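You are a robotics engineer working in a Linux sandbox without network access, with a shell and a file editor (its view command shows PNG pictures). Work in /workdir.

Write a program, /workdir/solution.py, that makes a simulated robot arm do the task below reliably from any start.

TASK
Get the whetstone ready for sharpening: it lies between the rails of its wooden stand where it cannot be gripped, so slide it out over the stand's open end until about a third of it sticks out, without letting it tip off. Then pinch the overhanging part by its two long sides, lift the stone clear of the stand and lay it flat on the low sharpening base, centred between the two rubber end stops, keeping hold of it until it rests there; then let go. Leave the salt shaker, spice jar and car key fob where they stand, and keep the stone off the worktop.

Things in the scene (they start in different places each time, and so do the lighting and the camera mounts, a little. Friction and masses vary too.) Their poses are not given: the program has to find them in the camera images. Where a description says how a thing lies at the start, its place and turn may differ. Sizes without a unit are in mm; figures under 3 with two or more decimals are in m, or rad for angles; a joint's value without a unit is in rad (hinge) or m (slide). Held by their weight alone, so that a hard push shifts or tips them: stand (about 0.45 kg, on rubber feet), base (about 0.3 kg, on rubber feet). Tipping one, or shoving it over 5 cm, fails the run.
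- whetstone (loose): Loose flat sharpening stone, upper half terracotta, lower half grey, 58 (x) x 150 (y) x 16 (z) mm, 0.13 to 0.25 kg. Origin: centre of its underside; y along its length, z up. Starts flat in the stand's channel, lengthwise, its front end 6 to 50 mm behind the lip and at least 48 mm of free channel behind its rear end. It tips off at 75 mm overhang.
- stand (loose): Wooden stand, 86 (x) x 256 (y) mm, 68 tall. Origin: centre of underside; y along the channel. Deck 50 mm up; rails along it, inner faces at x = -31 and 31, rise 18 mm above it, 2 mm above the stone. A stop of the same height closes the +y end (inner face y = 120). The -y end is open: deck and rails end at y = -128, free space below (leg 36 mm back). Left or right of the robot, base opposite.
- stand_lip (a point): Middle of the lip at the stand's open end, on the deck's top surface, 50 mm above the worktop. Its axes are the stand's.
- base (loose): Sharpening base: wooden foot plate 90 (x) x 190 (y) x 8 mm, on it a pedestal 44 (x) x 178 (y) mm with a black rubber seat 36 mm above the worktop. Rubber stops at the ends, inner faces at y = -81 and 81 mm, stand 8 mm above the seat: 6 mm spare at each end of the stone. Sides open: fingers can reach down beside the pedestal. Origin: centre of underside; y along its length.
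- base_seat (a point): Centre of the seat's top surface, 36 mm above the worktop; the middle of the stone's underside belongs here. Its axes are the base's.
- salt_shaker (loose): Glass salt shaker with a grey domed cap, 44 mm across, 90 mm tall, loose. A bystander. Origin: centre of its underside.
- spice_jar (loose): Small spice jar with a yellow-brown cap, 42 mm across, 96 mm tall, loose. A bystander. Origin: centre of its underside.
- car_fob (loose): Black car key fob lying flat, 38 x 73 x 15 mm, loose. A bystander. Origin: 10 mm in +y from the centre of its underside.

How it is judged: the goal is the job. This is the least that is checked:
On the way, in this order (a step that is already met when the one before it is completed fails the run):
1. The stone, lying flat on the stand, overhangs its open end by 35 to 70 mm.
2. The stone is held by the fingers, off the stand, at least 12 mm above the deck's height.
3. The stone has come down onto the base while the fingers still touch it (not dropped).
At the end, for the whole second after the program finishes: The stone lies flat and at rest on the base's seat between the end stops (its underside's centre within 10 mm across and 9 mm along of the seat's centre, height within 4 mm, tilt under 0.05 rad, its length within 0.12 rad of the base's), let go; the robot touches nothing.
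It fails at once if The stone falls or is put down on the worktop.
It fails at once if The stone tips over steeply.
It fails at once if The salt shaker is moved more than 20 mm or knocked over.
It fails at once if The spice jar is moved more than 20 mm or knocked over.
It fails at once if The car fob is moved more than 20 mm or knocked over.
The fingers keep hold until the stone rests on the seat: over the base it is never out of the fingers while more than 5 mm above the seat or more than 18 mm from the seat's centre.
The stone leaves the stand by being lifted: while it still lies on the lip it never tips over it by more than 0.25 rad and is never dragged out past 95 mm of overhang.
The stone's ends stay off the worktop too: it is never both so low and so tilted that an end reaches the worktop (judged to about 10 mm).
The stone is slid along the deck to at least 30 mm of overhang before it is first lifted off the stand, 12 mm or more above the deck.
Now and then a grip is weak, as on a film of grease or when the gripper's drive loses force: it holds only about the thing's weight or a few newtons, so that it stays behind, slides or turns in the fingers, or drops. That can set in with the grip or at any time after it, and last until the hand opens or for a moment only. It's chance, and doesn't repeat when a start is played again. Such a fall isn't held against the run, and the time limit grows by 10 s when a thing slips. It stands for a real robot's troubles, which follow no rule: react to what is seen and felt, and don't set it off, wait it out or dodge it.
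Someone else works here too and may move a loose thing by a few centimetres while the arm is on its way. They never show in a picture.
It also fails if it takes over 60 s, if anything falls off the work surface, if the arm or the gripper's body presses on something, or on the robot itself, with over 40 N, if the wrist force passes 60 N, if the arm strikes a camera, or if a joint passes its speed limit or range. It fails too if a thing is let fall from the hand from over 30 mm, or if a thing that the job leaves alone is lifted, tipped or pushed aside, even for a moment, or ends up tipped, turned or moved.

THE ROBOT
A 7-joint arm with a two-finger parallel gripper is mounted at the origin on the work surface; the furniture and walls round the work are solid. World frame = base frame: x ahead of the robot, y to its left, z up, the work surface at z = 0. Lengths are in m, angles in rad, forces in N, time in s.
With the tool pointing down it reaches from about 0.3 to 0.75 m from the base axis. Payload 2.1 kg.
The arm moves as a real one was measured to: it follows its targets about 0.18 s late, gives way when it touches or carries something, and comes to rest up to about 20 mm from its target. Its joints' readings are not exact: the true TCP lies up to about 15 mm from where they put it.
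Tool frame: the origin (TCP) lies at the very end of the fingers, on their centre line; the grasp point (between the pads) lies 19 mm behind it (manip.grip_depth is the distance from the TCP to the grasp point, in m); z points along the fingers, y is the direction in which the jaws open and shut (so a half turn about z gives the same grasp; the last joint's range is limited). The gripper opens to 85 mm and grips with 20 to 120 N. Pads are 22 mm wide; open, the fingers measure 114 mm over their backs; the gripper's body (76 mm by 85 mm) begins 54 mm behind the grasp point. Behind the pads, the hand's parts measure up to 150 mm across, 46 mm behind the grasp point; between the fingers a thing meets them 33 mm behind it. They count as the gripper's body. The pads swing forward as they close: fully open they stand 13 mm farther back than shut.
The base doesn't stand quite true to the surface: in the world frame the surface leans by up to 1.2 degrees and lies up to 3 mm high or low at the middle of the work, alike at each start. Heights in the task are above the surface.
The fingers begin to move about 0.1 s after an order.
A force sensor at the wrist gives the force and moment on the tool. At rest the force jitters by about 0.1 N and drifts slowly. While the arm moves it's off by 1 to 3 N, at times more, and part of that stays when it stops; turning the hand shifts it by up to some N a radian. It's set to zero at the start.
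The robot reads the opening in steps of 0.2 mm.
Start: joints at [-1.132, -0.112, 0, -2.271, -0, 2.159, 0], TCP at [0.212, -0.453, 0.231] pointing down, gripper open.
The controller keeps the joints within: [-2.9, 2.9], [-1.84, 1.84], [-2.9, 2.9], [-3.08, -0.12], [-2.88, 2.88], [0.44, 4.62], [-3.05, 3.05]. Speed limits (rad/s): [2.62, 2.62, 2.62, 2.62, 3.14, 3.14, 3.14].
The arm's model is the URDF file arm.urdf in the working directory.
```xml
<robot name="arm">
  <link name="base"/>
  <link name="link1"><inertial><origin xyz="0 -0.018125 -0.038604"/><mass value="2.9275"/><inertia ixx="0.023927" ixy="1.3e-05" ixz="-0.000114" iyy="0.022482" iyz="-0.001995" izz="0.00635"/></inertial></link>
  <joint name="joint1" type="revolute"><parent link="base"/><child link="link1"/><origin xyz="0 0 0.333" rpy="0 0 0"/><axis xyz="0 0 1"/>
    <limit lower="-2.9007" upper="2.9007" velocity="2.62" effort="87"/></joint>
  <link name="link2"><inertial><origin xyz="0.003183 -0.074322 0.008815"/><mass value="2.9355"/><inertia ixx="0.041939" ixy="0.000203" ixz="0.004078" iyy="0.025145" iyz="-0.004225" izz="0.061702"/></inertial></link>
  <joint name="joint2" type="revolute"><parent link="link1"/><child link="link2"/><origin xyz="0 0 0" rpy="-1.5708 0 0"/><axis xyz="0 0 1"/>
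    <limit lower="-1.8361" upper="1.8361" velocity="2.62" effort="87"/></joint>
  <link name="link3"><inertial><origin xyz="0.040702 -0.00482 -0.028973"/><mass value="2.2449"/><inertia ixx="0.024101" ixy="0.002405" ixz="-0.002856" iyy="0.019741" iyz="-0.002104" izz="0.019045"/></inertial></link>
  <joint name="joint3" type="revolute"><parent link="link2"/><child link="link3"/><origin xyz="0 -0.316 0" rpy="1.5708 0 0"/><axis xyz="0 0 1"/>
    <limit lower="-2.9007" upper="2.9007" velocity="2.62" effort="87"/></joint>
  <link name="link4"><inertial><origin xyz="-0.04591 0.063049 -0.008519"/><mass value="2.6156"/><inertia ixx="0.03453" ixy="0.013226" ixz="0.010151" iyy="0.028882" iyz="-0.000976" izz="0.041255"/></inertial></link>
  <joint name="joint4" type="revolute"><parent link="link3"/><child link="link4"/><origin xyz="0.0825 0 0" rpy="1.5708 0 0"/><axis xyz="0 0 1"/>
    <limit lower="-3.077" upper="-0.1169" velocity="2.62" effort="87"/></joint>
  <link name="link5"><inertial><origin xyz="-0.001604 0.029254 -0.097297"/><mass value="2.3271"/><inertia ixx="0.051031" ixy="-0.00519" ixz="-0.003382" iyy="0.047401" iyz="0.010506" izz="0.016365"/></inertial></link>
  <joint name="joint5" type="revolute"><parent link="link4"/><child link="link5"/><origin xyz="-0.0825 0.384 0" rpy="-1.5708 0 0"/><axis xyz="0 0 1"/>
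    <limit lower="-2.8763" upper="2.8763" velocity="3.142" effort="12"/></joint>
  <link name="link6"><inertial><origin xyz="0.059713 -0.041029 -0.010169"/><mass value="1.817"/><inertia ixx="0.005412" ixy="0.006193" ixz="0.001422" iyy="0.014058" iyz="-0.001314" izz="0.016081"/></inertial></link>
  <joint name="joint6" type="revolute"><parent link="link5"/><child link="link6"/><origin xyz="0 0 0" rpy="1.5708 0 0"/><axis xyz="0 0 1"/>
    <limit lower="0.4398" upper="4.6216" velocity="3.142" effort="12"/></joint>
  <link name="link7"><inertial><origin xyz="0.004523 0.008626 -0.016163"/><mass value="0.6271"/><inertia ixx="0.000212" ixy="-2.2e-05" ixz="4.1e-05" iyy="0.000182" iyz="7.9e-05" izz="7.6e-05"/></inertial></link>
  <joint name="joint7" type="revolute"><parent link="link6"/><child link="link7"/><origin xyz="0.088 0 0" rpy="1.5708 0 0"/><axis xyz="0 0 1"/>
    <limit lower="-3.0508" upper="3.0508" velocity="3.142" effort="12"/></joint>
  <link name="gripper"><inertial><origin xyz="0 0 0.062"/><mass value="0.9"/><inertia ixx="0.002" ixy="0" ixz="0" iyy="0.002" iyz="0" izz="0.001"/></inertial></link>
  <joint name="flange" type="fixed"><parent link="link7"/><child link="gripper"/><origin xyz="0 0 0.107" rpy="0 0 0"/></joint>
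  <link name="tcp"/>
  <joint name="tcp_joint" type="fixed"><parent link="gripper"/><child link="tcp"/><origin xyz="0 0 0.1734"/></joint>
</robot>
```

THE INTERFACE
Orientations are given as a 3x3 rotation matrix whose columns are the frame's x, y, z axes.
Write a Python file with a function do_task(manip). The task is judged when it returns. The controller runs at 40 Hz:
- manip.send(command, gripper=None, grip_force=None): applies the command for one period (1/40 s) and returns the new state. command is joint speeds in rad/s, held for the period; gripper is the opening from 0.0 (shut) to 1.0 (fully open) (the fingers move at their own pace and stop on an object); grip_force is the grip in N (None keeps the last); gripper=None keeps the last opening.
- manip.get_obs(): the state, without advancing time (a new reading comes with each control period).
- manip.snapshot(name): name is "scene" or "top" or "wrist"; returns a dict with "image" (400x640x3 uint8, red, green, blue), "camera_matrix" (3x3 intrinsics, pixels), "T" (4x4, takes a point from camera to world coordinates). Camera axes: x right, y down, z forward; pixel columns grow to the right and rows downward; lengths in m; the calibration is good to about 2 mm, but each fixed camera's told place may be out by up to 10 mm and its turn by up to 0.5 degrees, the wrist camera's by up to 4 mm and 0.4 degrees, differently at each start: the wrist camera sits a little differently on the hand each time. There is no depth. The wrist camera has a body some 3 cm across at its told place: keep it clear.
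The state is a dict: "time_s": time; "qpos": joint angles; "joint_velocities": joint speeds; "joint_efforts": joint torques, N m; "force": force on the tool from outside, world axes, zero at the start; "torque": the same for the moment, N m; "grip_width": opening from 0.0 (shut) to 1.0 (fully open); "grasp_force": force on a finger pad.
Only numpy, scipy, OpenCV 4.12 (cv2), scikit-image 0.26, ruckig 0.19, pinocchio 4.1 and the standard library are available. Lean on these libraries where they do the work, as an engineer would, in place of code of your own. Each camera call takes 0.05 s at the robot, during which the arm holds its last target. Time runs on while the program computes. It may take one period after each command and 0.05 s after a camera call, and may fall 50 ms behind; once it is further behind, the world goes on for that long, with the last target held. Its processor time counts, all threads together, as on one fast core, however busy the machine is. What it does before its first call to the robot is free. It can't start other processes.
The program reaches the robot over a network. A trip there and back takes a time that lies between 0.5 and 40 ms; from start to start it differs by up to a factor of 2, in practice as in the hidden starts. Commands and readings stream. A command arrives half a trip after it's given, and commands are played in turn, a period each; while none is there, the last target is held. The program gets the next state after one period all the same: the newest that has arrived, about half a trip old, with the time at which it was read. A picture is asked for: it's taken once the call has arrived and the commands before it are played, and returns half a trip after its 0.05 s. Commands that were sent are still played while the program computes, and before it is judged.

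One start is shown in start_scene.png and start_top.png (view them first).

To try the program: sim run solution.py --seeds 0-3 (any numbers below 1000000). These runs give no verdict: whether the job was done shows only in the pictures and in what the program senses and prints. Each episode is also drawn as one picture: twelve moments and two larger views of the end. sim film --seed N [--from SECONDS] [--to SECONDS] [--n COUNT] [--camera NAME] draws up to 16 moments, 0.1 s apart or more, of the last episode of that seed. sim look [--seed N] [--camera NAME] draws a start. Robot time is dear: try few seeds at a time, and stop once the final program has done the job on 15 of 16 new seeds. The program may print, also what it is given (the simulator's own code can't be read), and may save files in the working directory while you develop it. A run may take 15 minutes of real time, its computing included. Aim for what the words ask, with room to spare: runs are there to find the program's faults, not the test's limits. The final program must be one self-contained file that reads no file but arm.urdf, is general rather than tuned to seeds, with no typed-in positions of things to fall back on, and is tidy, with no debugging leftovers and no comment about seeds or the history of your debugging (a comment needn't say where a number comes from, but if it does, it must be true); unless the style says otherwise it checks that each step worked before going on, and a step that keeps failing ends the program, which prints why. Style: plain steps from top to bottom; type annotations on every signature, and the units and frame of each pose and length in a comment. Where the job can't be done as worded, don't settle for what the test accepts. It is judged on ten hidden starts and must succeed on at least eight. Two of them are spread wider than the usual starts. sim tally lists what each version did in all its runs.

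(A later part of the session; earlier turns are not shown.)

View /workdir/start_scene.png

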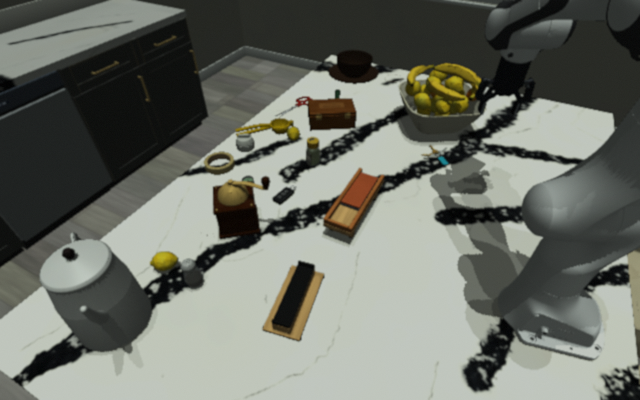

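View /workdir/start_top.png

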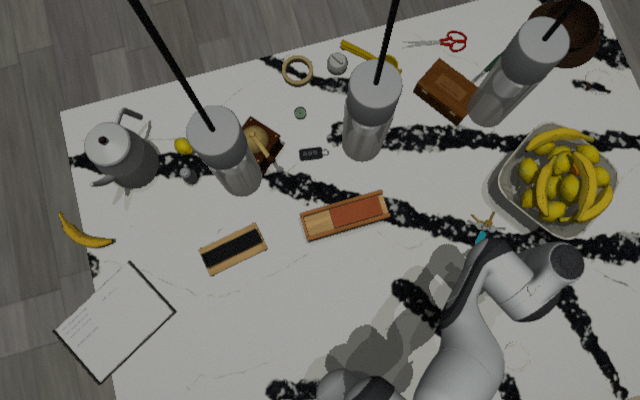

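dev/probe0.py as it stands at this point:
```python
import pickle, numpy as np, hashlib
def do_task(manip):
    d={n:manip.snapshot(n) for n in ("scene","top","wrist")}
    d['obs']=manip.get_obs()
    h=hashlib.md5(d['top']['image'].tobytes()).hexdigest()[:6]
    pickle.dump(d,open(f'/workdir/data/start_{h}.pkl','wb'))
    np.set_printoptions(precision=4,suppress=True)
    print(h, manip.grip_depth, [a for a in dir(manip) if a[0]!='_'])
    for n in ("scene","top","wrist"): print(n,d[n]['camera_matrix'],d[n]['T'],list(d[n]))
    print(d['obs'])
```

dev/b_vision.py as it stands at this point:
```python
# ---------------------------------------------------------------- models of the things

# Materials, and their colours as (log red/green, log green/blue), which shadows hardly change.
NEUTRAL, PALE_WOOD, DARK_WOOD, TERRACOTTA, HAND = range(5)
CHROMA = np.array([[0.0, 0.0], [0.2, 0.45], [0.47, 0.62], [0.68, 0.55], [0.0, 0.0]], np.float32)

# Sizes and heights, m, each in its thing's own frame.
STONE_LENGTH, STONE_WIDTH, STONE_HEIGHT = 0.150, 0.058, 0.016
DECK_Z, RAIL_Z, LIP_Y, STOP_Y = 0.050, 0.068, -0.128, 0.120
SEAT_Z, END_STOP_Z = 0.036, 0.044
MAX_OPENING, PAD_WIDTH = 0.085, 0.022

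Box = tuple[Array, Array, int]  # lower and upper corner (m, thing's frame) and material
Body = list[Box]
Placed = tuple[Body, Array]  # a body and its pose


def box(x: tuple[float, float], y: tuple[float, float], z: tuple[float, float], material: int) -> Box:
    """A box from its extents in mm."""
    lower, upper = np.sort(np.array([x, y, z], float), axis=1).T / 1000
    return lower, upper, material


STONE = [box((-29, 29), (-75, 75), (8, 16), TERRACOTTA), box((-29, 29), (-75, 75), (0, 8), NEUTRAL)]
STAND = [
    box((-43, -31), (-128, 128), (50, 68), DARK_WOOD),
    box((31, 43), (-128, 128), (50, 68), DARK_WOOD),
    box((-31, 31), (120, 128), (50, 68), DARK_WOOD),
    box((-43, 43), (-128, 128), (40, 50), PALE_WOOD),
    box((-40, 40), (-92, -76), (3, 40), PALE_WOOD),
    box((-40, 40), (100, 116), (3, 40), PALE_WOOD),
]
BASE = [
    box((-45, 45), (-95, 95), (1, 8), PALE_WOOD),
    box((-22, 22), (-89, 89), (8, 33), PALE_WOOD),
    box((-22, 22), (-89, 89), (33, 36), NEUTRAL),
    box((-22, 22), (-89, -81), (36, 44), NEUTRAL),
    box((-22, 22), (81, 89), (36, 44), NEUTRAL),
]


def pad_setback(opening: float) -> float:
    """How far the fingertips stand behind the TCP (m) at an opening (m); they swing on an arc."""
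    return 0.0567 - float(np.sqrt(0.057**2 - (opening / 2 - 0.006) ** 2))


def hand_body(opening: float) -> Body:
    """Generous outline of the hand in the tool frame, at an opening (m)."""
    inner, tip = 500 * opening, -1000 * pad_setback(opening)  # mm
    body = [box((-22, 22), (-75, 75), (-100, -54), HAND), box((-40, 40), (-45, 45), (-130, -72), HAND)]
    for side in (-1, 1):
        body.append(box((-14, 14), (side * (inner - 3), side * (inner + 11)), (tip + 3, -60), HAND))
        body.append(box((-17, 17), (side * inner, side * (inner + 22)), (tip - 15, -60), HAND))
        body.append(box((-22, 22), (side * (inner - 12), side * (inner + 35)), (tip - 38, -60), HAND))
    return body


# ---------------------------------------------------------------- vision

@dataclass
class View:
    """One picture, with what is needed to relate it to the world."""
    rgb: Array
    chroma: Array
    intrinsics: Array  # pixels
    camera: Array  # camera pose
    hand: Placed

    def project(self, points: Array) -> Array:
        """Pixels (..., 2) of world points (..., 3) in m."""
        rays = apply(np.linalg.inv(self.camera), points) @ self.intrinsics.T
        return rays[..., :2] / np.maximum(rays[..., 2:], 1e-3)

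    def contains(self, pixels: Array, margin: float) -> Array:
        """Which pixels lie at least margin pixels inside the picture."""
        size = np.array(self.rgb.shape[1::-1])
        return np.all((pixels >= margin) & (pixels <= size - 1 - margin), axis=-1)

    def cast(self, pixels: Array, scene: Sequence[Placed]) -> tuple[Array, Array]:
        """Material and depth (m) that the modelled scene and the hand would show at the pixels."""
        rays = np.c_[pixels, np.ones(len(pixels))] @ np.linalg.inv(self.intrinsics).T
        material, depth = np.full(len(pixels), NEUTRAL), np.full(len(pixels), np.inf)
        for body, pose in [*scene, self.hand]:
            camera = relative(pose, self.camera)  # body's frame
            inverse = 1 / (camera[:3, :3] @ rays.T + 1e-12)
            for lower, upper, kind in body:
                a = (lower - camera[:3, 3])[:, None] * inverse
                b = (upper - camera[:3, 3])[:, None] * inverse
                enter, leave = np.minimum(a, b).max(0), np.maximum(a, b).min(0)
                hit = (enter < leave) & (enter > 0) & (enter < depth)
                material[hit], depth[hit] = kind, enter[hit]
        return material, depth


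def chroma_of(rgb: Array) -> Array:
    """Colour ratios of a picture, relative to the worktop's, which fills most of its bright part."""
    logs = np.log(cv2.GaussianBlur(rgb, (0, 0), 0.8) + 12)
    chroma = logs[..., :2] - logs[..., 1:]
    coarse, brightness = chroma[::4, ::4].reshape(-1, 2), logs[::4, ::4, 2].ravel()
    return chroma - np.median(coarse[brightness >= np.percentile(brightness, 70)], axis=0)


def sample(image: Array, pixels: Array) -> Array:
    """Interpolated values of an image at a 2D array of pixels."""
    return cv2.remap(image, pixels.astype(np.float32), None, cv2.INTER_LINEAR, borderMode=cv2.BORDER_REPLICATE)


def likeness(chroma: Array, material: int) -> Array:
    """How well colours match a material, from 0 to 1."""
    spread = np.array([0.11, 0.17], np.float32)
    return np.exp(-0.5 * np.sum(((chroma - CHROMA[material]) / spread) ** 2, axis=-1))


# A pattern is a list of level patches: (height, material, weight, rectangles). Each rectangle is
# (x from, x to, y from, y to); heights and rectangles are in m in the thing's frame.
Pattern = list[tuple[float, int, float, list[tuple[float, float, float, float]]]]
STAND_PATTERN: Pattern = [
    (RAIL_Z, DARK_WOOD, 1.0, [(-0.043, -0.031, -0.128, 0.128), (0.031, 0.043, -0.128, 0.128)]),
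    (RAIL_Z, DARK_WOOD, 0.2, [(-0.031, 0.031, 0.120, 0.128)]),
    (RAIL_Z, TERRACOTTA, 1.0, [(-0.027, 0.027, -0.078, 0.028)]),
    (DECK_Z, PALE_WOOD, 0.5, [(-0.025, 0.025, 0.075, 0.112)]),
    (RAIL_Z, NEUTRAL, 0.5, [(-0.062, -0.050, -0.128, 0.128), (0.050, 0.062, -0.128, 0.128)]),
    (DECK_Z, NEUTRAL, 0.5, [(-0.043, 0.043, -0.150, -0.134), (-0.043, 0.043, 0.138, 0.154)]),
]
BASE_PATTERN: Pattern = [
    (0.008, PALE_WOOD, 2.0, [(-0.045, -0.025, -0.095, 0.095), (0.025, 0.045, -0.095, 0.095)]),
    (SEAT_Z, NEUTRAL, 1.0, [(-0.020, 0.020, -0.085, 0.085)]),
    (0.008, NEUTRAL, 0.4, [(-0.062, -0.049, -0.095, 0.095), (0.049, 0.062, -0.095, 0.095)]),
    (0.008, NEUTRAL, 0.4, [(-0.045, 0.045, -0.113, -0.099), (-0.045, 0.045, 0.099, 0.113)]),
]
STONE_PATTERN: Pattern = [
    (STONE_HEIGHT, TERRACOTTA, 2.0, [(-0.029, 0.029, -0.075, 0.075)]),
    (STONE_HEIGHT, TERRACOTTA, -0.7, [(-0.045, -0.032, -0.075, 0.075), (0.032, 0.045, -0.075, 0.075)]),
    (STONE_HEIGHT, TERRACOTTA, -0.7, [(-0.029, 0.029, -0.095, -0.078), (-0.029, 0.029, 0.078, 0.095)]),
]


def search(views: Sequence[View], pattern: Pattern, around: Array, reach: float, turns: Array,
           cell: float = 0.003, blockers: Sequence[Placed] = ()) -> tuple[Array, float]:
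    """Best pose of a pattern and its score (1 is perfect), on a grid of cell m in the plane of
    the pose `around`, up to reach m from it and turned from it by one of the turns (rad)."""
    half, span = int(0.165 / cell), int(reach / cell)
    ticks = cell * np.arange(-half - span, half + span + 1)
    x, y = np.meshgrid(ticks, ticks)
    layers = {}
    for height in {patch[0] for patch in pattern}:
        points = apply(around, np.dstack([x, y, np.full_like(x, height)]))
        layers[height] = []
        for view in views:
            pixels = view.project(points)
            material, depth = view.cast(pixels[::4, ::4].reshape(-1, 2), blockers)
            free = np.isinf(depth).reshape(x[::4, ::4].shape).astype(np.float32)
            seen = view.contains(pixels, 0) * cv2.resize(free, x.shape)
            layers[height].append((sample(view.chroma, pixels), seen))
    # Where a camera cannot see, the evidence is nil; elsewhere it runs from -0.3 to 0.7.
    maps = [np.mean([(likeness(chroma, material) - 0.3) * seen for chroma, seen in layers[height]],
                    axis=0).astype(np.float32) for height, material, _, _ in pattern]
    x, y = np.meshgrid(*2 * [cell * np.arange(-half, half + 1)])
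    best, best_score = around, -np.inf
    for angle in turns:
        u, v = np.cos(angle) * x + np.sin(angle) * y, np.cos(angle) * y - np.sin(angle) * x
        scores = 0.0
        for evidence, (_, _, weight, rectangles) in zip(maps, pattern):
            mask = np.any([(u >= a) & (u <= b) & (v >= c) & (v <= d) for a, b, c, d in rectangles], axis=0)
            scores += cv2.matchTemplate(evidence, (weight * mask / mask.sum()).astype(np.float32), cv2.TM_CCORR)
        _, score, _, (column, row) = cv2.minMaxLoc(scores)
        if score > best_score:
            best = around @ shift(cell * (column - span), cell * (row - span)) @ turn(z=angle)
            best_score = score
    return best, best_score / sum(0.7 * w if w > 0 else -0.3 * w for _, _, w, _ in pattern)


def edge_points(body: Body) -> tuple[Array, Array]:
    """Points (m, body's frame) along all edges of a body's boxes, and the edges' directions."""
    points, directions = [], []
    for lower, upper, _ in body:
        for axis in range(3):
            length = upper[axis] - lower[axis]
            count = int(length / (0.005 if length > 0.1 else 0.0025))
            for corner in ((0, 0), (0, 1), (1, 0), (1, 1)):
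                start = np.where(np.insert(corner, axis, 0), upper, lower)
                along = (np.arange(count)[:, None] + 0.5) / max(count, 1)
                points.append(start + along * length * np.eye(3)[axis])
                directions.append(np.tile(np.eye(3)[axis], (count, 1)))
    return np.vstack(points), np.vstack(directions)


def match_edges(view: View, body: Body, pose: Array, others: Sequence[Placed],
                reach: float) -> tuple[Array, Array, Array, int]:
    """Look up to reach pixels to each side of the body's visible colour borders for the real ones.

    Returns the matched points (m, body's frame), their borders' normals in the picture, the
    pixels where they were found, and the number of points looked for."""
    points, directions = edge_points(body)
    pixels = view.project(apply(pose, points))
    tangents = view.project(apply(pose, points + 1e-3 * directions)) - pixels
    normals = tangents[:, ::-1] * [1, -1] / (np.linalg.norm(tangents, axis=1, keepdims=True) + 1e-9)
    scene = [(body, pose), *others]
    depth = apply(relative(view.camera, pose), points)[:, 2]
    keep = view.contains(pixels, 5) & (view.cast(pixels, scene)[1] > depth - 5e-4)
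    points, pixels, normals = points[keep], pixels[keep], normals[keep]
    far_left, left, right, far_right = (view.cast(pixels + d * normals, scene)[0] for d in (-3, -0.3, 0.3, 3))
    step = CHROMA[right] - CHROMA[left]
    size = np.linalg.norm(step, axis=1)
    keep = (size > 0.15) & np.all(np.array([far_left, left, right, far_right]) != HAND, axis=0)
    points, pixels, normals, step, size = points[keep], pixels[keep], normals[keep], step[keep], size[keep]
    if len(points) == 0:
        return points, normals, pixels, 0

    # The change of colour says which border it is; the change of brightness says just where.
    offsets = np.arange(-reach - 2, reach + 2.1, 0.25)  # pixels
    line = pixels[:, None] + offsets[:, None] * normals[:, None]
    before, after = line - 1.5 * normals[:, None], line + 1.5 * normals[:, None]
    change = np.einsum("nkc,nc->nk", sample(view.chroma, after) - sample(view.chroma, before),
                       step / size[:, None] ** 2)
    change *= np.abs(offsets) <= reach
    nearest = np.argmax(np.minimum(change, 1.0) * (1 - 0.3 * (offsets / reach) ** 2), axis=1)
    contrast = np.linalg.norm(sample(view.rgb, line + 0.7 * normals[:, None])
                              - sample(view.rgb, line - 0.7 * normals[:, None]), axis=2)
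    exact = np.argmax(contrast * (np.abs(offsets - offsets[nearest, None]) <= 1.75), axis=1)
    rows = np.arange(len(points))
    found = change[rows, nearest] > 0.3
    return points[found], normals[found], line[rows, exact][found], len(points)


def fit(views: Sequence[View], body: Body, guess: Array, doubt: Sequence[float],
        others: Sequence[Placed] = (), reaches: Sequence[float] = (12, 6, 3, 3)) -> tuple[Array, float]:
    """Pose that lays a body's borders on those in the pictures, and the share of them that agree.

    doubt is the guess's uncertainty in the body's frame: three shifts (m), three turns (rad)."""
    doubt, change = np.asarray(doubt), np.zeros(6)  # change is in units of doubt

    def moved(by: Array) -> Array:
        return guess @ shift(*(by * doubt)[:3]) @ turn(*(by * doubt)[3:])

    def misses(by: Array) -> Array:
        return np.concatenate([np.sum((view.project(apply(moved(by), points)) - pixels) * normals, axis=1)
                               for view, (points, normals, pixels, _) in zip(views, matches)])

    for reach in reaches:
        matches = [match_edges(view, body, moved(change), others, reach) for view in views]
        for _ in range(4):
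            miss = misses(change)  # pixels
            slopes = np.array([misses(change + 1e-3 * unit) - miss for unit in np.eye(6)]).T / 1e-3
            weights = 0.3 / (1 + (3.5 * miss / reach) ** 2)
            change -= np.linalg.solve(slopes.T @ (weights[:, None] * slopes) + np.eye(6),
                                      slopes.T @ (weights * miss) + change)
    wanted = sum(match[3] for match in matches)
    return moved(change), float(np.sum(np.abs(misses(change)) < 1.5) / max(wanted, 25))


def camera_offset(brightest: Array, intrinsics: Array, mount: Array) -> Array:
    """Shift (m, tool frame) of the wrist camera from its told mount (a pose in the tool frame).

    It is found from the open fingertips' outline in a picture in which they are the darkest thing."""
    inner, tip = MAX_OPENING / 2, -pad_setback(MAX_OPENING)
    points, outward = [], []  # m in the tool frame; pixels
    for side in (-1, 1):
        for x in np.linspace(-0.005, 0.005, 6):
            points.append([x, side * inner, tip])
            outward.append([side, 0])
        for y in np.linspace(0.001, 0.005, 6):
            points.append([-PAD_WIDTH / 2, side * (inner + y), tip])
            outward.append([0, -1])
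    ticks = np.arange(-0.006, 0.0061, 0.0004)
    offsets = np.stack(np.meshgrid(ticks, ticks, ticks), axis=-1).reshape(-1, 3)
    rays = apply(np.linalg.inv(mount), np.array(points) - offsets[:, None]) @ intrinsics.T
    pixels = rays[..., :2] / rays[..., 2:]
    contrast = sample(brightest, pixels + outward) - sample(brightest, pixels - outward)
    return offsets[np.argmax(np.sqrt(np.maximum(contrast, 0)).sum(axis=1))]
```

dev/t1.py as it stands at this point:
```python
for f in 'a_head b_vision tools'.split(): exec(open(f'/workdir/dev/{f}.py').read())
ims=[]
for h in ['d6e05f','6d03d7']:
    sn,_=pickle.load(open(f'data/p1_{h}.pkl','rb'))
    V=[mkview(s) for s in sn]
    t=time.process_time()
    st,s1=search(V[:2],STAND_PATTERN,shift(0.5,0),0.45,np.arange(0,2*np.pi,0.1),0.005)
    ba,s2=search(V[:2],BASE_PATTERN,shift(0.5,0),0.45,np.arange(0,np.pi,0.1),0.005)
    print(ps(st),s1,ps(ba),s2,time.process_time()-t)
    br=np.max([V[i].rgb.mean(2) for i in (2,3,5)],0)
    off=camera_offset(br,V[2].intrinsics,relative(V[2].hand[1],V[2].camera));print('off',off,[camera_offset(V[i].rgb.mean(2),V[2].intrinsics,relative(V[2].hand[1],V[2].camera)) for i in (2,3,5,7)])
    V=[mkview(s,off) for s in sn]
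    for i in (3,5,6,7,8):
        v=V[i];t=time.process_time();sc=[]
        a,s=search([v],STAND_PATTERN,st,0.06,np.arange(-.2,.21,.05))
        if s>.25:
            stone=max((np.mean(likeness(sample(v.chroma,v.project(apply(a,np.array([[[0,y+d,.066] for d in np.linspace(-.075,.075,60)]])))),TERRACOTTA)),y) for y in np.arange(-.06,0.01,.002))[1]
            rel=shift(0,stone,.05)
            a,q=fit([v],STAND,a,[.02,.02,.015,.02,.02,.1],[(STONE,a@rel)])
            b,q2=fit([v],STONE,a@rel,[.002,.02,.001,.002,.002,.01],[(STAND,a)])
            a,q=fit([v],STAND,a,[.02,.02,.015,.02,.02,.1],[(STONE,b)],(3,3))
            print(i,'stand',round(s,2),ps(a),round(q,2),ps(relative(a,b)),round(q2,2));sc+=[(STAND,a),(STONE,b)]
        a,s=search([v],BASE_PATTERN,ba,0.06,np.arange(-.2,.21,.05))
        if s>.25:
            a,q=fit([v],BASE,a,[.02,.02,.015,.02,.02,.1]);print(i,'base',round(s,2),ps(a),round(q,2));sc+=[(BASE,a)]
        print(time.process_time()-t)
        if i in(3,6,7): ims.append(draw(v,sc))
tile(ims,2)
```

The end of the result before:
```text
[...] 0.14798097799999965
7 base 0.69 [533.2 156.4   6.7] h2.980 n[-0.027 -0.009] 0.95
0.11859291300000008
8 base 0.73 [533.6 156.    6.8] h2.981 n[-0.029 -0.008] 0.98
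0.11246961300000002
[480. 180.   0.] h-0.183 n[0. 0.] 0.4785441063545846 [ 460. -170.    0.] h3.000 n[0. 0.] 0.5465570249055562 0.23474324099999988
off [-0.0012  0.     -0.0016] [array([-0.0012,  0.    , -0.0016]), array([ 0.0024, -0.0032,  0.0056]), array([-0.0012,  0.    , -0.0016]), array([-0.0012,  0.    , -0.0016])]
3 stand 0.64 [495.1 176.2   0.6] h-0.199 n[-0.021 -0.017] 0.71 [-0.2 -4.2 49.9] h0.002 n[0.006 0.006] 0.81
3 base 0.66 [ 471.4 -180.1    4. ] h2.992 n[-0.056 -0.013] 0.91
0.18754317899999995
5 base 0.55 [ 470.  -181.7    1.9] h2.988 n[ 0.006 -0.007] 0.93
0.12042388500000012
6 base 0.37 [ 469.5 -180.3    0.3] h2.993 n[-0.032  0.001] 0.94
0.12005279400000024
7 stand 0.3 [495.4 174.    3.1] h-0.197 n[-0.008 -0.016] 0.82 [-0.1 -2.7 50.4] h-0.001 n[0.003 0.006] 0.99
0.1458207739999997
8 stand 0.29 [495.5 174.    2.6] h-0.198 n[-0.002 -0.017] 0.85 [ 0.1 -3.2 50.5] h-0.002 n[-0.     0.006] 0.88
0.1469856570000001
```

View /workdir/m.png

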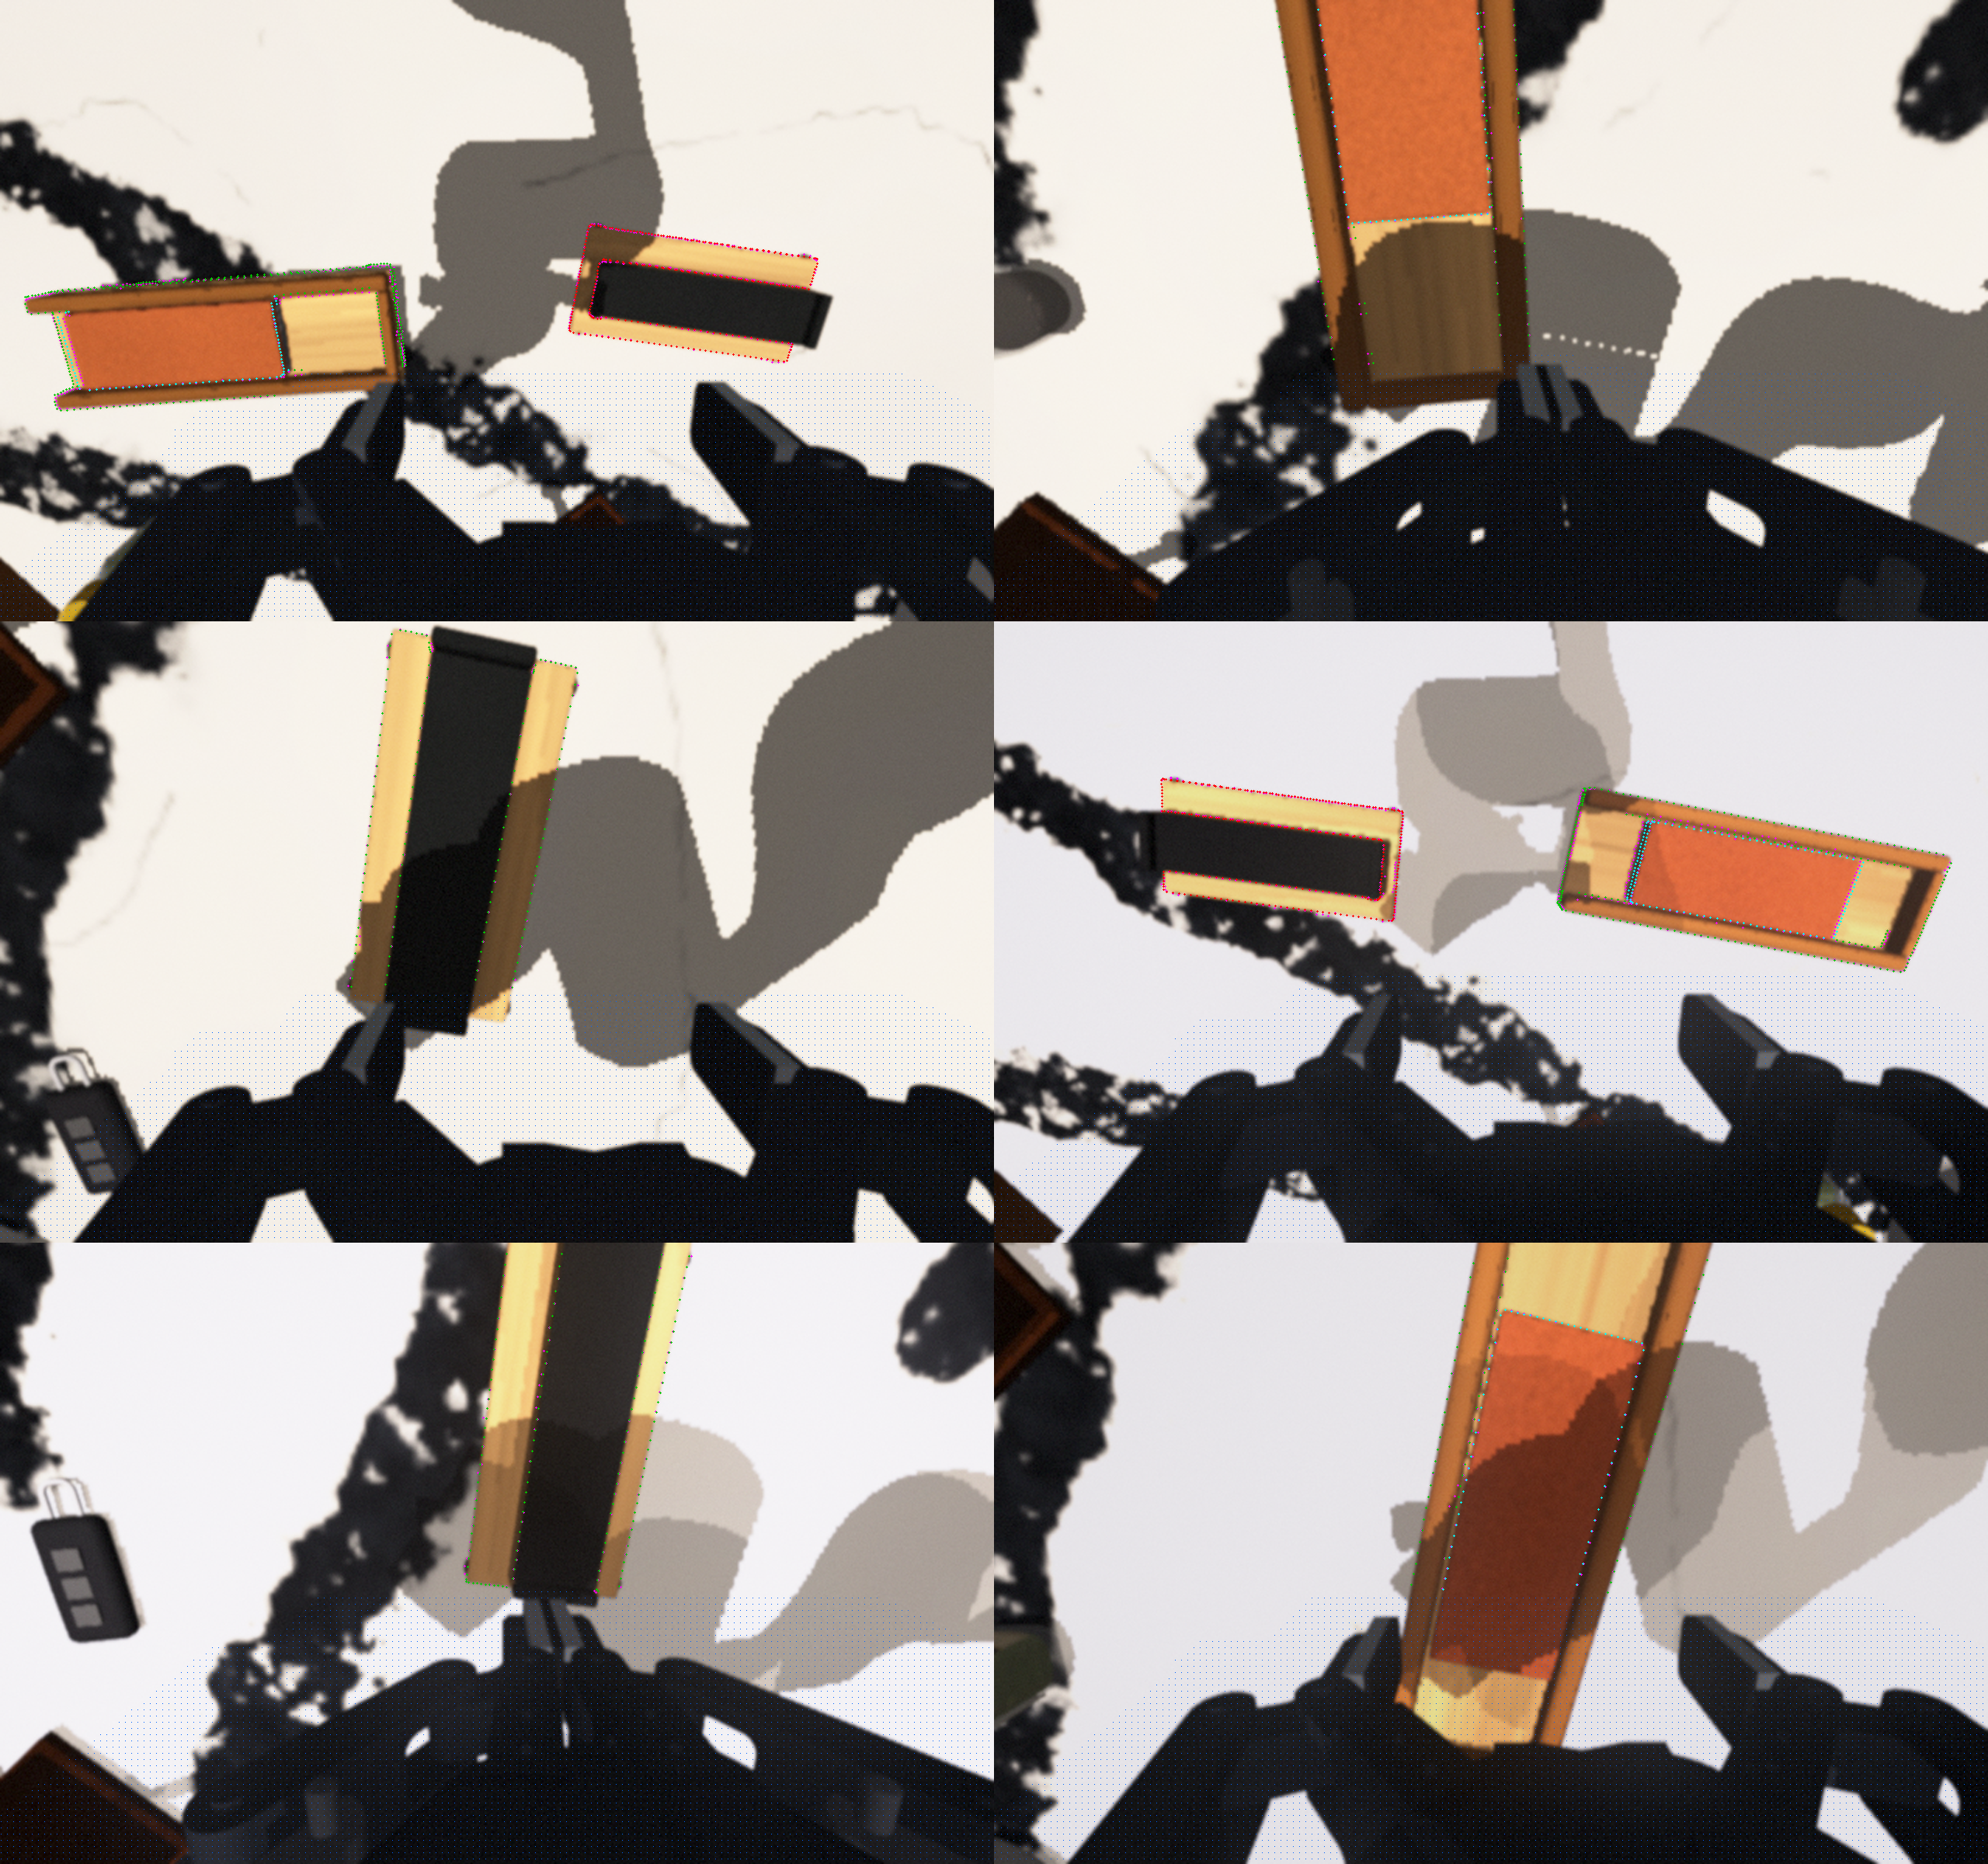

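```bash
cd /workdir; sim run dev/probe0.py --seeds 5-28 >/dev/null; python3 - <<'E'
s=open('dev/b_vision.py').read()
a=s.index('    body = [box((-22, 22), (-75');b=s.index('    return body')
s=s[:a]+'''    body = [box((-16, 16), (-75, 75), (-130, -73), HAND)]
    for side in (-1, 1):
        body.append(box((-13, 13), (side * (inner - 2), side * (inner + 10)), (tip + 2, -75), HAND))
        body.append(box((-14, 14), (side * inner, side * (inner + 18)), (tip - 17, -75), HAND))
        body.append(box((-15, 15), (side * (inner - 5), side * (inner + 40)), (tip - 38, -75), HAND))
'''+s[b:]
s=s.replace("    logs = np.log(cv2.GaussianBlur(rgb, (0, 0), 0.8) + 12)\n","    logs = np.log(cv2.GaussianBlur(rgb, (0, 0), 0.8) + 0.05 * np.percentile(rgb[::4, ::4], 85))\n")
open('dev/b_vision.py','w').write(s)
E
cat > dev/t2.py <<'E'
for f in 'a_head b_vision tools'.split(): exec(open(f'/workdir/dev/{f}.py').read())
ims=[];offs=[]
for f in sorted(glob.glob('data/start_*')):
    d=pickle.load(open(f,'rb'))
    V=[mkview(dict(d[n],name=n,obs=d['obs'])) for n in ('scene','top','wrist')]
    st,s1=search(V[:2],STAND_PATTERN,shift(0.5,0),0.45,np.arange(0,2*np.pi,0.1),0.005)
    ba,s2=search(V[:2],BASE_PATTERN,shift(0.5,0),0.45,np.arange(0,np.pi,0.1),0.005)
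    _,fl=search(V[:2],STAND_PATTERN,st@turn(z=np.pi),0.05,np.arange(-.1,.11,0.1),0.005)
    bl=lambda T:[([box((-70,70),(-150,150),(0,70),NEUTRAL)],T)]
    _,r1=search(V[:2],STAND_PATTERN,shift(0.5,0),0.45,np.arange(0,2*np.pi,0.1),0.005,bl(st))
    _,r2=search(V[:2],BASE_PATTERN,shift(0.5,0),0.45,np.arange(0,np.pi,0.1),0.005,bl(ba))
    off=camera_offset(V[2].rgb.mean(2),V[2].intrinsics,relative(V[2].hand[1],V[2].camera));offs.append(off)
    c=[sample(v.chroma,v.project(apply(st,np.array([[[0,-.03,.066],[0,.095,.05]]]))))[0].ravel().round(2) for v in V[:2]]
    print(f[11:17],ps(st)[:26],f'{s1:.2f} flip {fl:.2f} next {r1:.2f}',ps(ba)[:26],f'{s2:.2f} next {r2:.2f}',off*1000,*c)
    im=V[1].rgb[...,::-1].astype(np.uint8).copy()
    for b,T in((STAND,st),(BASE,ba)):
        for p in V[1].project(apply(T,edge_points(b[:1])[0])): im[int(p[1]),int(p[0])]=(0,255,0)
    ims.append(im[100:320,120:480])
tile(ims,5);print(np.mean(offs,0),np.median(offs,0),np.std(offs,0))
E
python3 dev/t2.py
```

View /workdir/m.png

```text
0c020d [470. 230.   0.] h-0.183 n 0.43 flip 0.18 next 0.13 [ 460. -105.    0.] h3.000 0.64 next 0.32 [-1.2  0.4  2. ] [0.67 0.48 0.23 0.42] [0.52 0.28 0.23 0.32]
1b7a2a [515. 190.   0.] h-0.083 n 0.25 flip 0.07 next 0.14 [ 550. -150.    0.] h3.000 0.53 next 0.32 [-2.4  1.2  4. ] [0.59 0.39 0.18 0.38] [0.49 0.37 0.08 0.36]
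2f12fe [595. 125.   0.] h-0.283 n 0.45 flip 0.33 next 0.12 [ 595. -235.    0.] h3.100 0.56 next 0.31 [-2.  -3.2  3.2] [0.68 0.49 0.23 0.43] [0.51 0.37 0.2  0.34]
33ecfa [575. 105.   0.] h-0.283 n 0.49 flip 0.24 next 0.12 [ 580. -225.    0.] h3.000 0.51 next 0.33 [-5.2  1.2  0.4] [0.66 0.42 0.26 0.39] [0.59 0.41 0.24 0.37]
3beeed [ 485. -195.    0.] h-0.08 0.52 flip 0.34 next 0.12 [550. 165.   0.] h2.900 n[ 0.44 next 0.29 [ 0.4  1.2 -0.4] [0.61 0.61 0.23 0.48] [0.53 0.6  0.2  0.46]
4eab50 [510. -60.   0.] h-0.000 n 0.43 flip 0.31 next 0.13 [495. 280.   0.] h2.900 n[ 0.47 next 0.31 [ 0.4 -2.8 -0.4] [0.64 0.53 0.19 0.5 ] [0.52 0.35 0.04 0.44]
52f058 [595.  85.   0.] h-0.183 n 0.12 flip 0.06 next 0.14 [ 560. -260.    0.] h0.200 0.68 next 0.31 [-4.8 -2.4 -0.8] [0.51 0.29 0.21 0.35] [0.5  0.29 0.2  0.32]
535760 [ 525. -135.    0.] h0.100 0.39 flip 0.24 next 0.13 [520. 190.   0.] h0.200 n[ 0.52 next 0.33 [-3.6  0.8  0. ] [0.57 0.35 0.18 0.39] [0.64 0.57 0.1  0.43]
53f45c [535. 300.   0.] h-0.183 n 0.39 flip 0.17 next 0.14 [475. -65.   0.] h0.200 n[ 0.65 next 0.33 [-0.8 -1.6 -0.4] [0.55 0.36 0.19 0.4 ] [0.57 0.47 0.18 0.4 ]
60f447 [ 540. -205.    0.] h-0.08 0.48 flip 0.27 next 0.13 [525. 135.   0.] h3.000 n[ 0.69 next 0.32 [-2.   2.4  0. ] [0.6  0.49 0.22 0.42] [0.57 0.5  0.24 0.44]
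617686 [440.  95.   0.] h0.100 n[ 0.50 flip 0.23 next 0.14 [ 490. -270.    0.] h3.100 0.51 next 0.33 [-3.6 -1.2  2. ] [0.58 0.44 0.22 0.41] [0.58 0.62 0.16 0.49]
66c5a1 [ 515. -250.    0.] h-0.18 0.43 flip 0.33 next 0.13 [525. 105.   0.] h3.100 n[ 0.50 next 0.32 [-3.6 -1.6  0.8] [0.63 0.48 0.28 0.41] [0.59 0.45 0.26 0.33]
6873d4 [600. 255.   0.] h-0.183 n 0.37 flip 0.15 next 0.13 [595. -85.   0.] h3.000 n[ 0.60 next 0.32 [-3.2  0.4  4.4] [0.59 0.36 0.19 0.39] [0.58 0.41 0.18 0.4 ]
6b6c21 [ 420. -225.    0.] h-0.00 0.30 flip 0.14 next 0.13 [415. 135.   0.] h0.200 n[ 0.67 next 0.33 [-2.4  0.4  2.4] [0.62 0.4  0.22 0.4 ] [0.45 0.23 0.2  0.36]
6bb749 [515. 285.   0.] h-0.083 n 0.37 flip 0.15 next 0.14 [465. -55.   0.] h0.100 n[ 0.38 next 0.33 [ 0.  -0.4  3.6] [0.66 0.45 0.23 0.41] [0.57 0.29 0.27 0.33]
6c2426 [ 440. -190.    0.] h0.200 0.48 flip 0.29 next 0.12 [455. 145.   0.] h0.200 n[ 0.53 next 0.31 [-2.   1.6  2.4] [0.63 0.5  0.27 0.46] [0.6  0.5  0.25 0.42]
88c2ba [540.  40.   0.] h-0.083 n 0.32 flip 0.21 next 0.12 [ 530. -295.    0.] h0.200 0.45 next 0.33 [-4.  -2.4  1.2] [0.69 0.39 0.29 0.38] [0.52 0.26 0.25 0.29]
8a2b91 [ 610. -160.    0.] h0.200 0.38 flip 0.20 next 0.12 [635. 200.   0.] h3.100 n[ 0.54 next 0.33 [-4.  -2.4  1.6] [0.63 0.43 0.31 0.46] [0.17 0.08 0.21 0.4 ]
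9294e7 [ 510. -165.    0.] h-0.18 0.45 flip 0.20 next 0.13 [535. 190.   0.] h0.200 n[ 0.64 next 0.31 [-2.4 -0.8  2. ] [0.56 0.45 0.23 0.43] [0.61 0.54 0.25 0.46]
a00ad7 [ 540. -300.    0.] h-0.08 0.62 flip 0.39 next 0.12 [540.  80.   0.] h0.200 n[ 0.66 next 0.31 [-4.4 -0.4  3.2] [0.67 0.53 0.23 0.5 ] [0.62 0.53 0.16 0.47]
ba7237 [455. 170.   0.] h0.100 n[ 0.47 flip 0.25 next 0.14 [ 480. -160.    0.] h3.000 0.64 next 0.33 [-5.6 -0.8  2. ] [0.63 0.47 0.21 0.44] [0.53 0.36 0.19 0.41]
c2cb21 [ 490. -110.    0.] h-0.18 0.30 flip 0.10 next 0.13 [570. 240.   0.] h2.900 n[ 0.60 next 0.32 [-2.4  2.   3.2] [0.62 0.42 0.23 0.44] [0.48 0.3  0.21 0.35]
c76dc7 [425. 270.   0.] h-0.183 n 0.44 flip 0.25 next 0.14 [465. -70.   0.] h2.900 n[ 0.53 next 0.32 [-5.6  0.8  0.4] [0.62 0.43 0.22 0.41] [0.56 0.44 0.22 0.37]
d0b18b [ 630. -100.    0.] h0.200 0.28 flip 0.14 next 0.13 [650. 240.   0.] h0.100 n[ 0.59 next 0.31 [-4.4  1.2  1.2] [0.51 0.28 0.2  0.32] [0.58 0.43 0.2  0.35]
eac8ef [ 565. -195.    0.] h-0.18 0.33 flip 0.12 next 0.13 [525. 160.   0.] h0.100 n[ 0.61 next 0.32 [-4.8  0.8  3.6] [0.6  0.33 0.18 0.36] [0.62 0.4  0.17 0.36]
fb05a2 [ 575. -145.    0.] h-0.18 0.32 flip 0.10 next 0.13 [575. 230.   0.] h2.900 n[ 0.67 next 0.32 [-1.2  0.   3.6] [0.49 0.3  0.25 0.4 ] [0.55 0.49 0.24 0.39]
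[-0.0029 -0.0002  0.0017] [-0.0028  0.0002  0.002 ] [0.0017 0.0016 0.0015]
```

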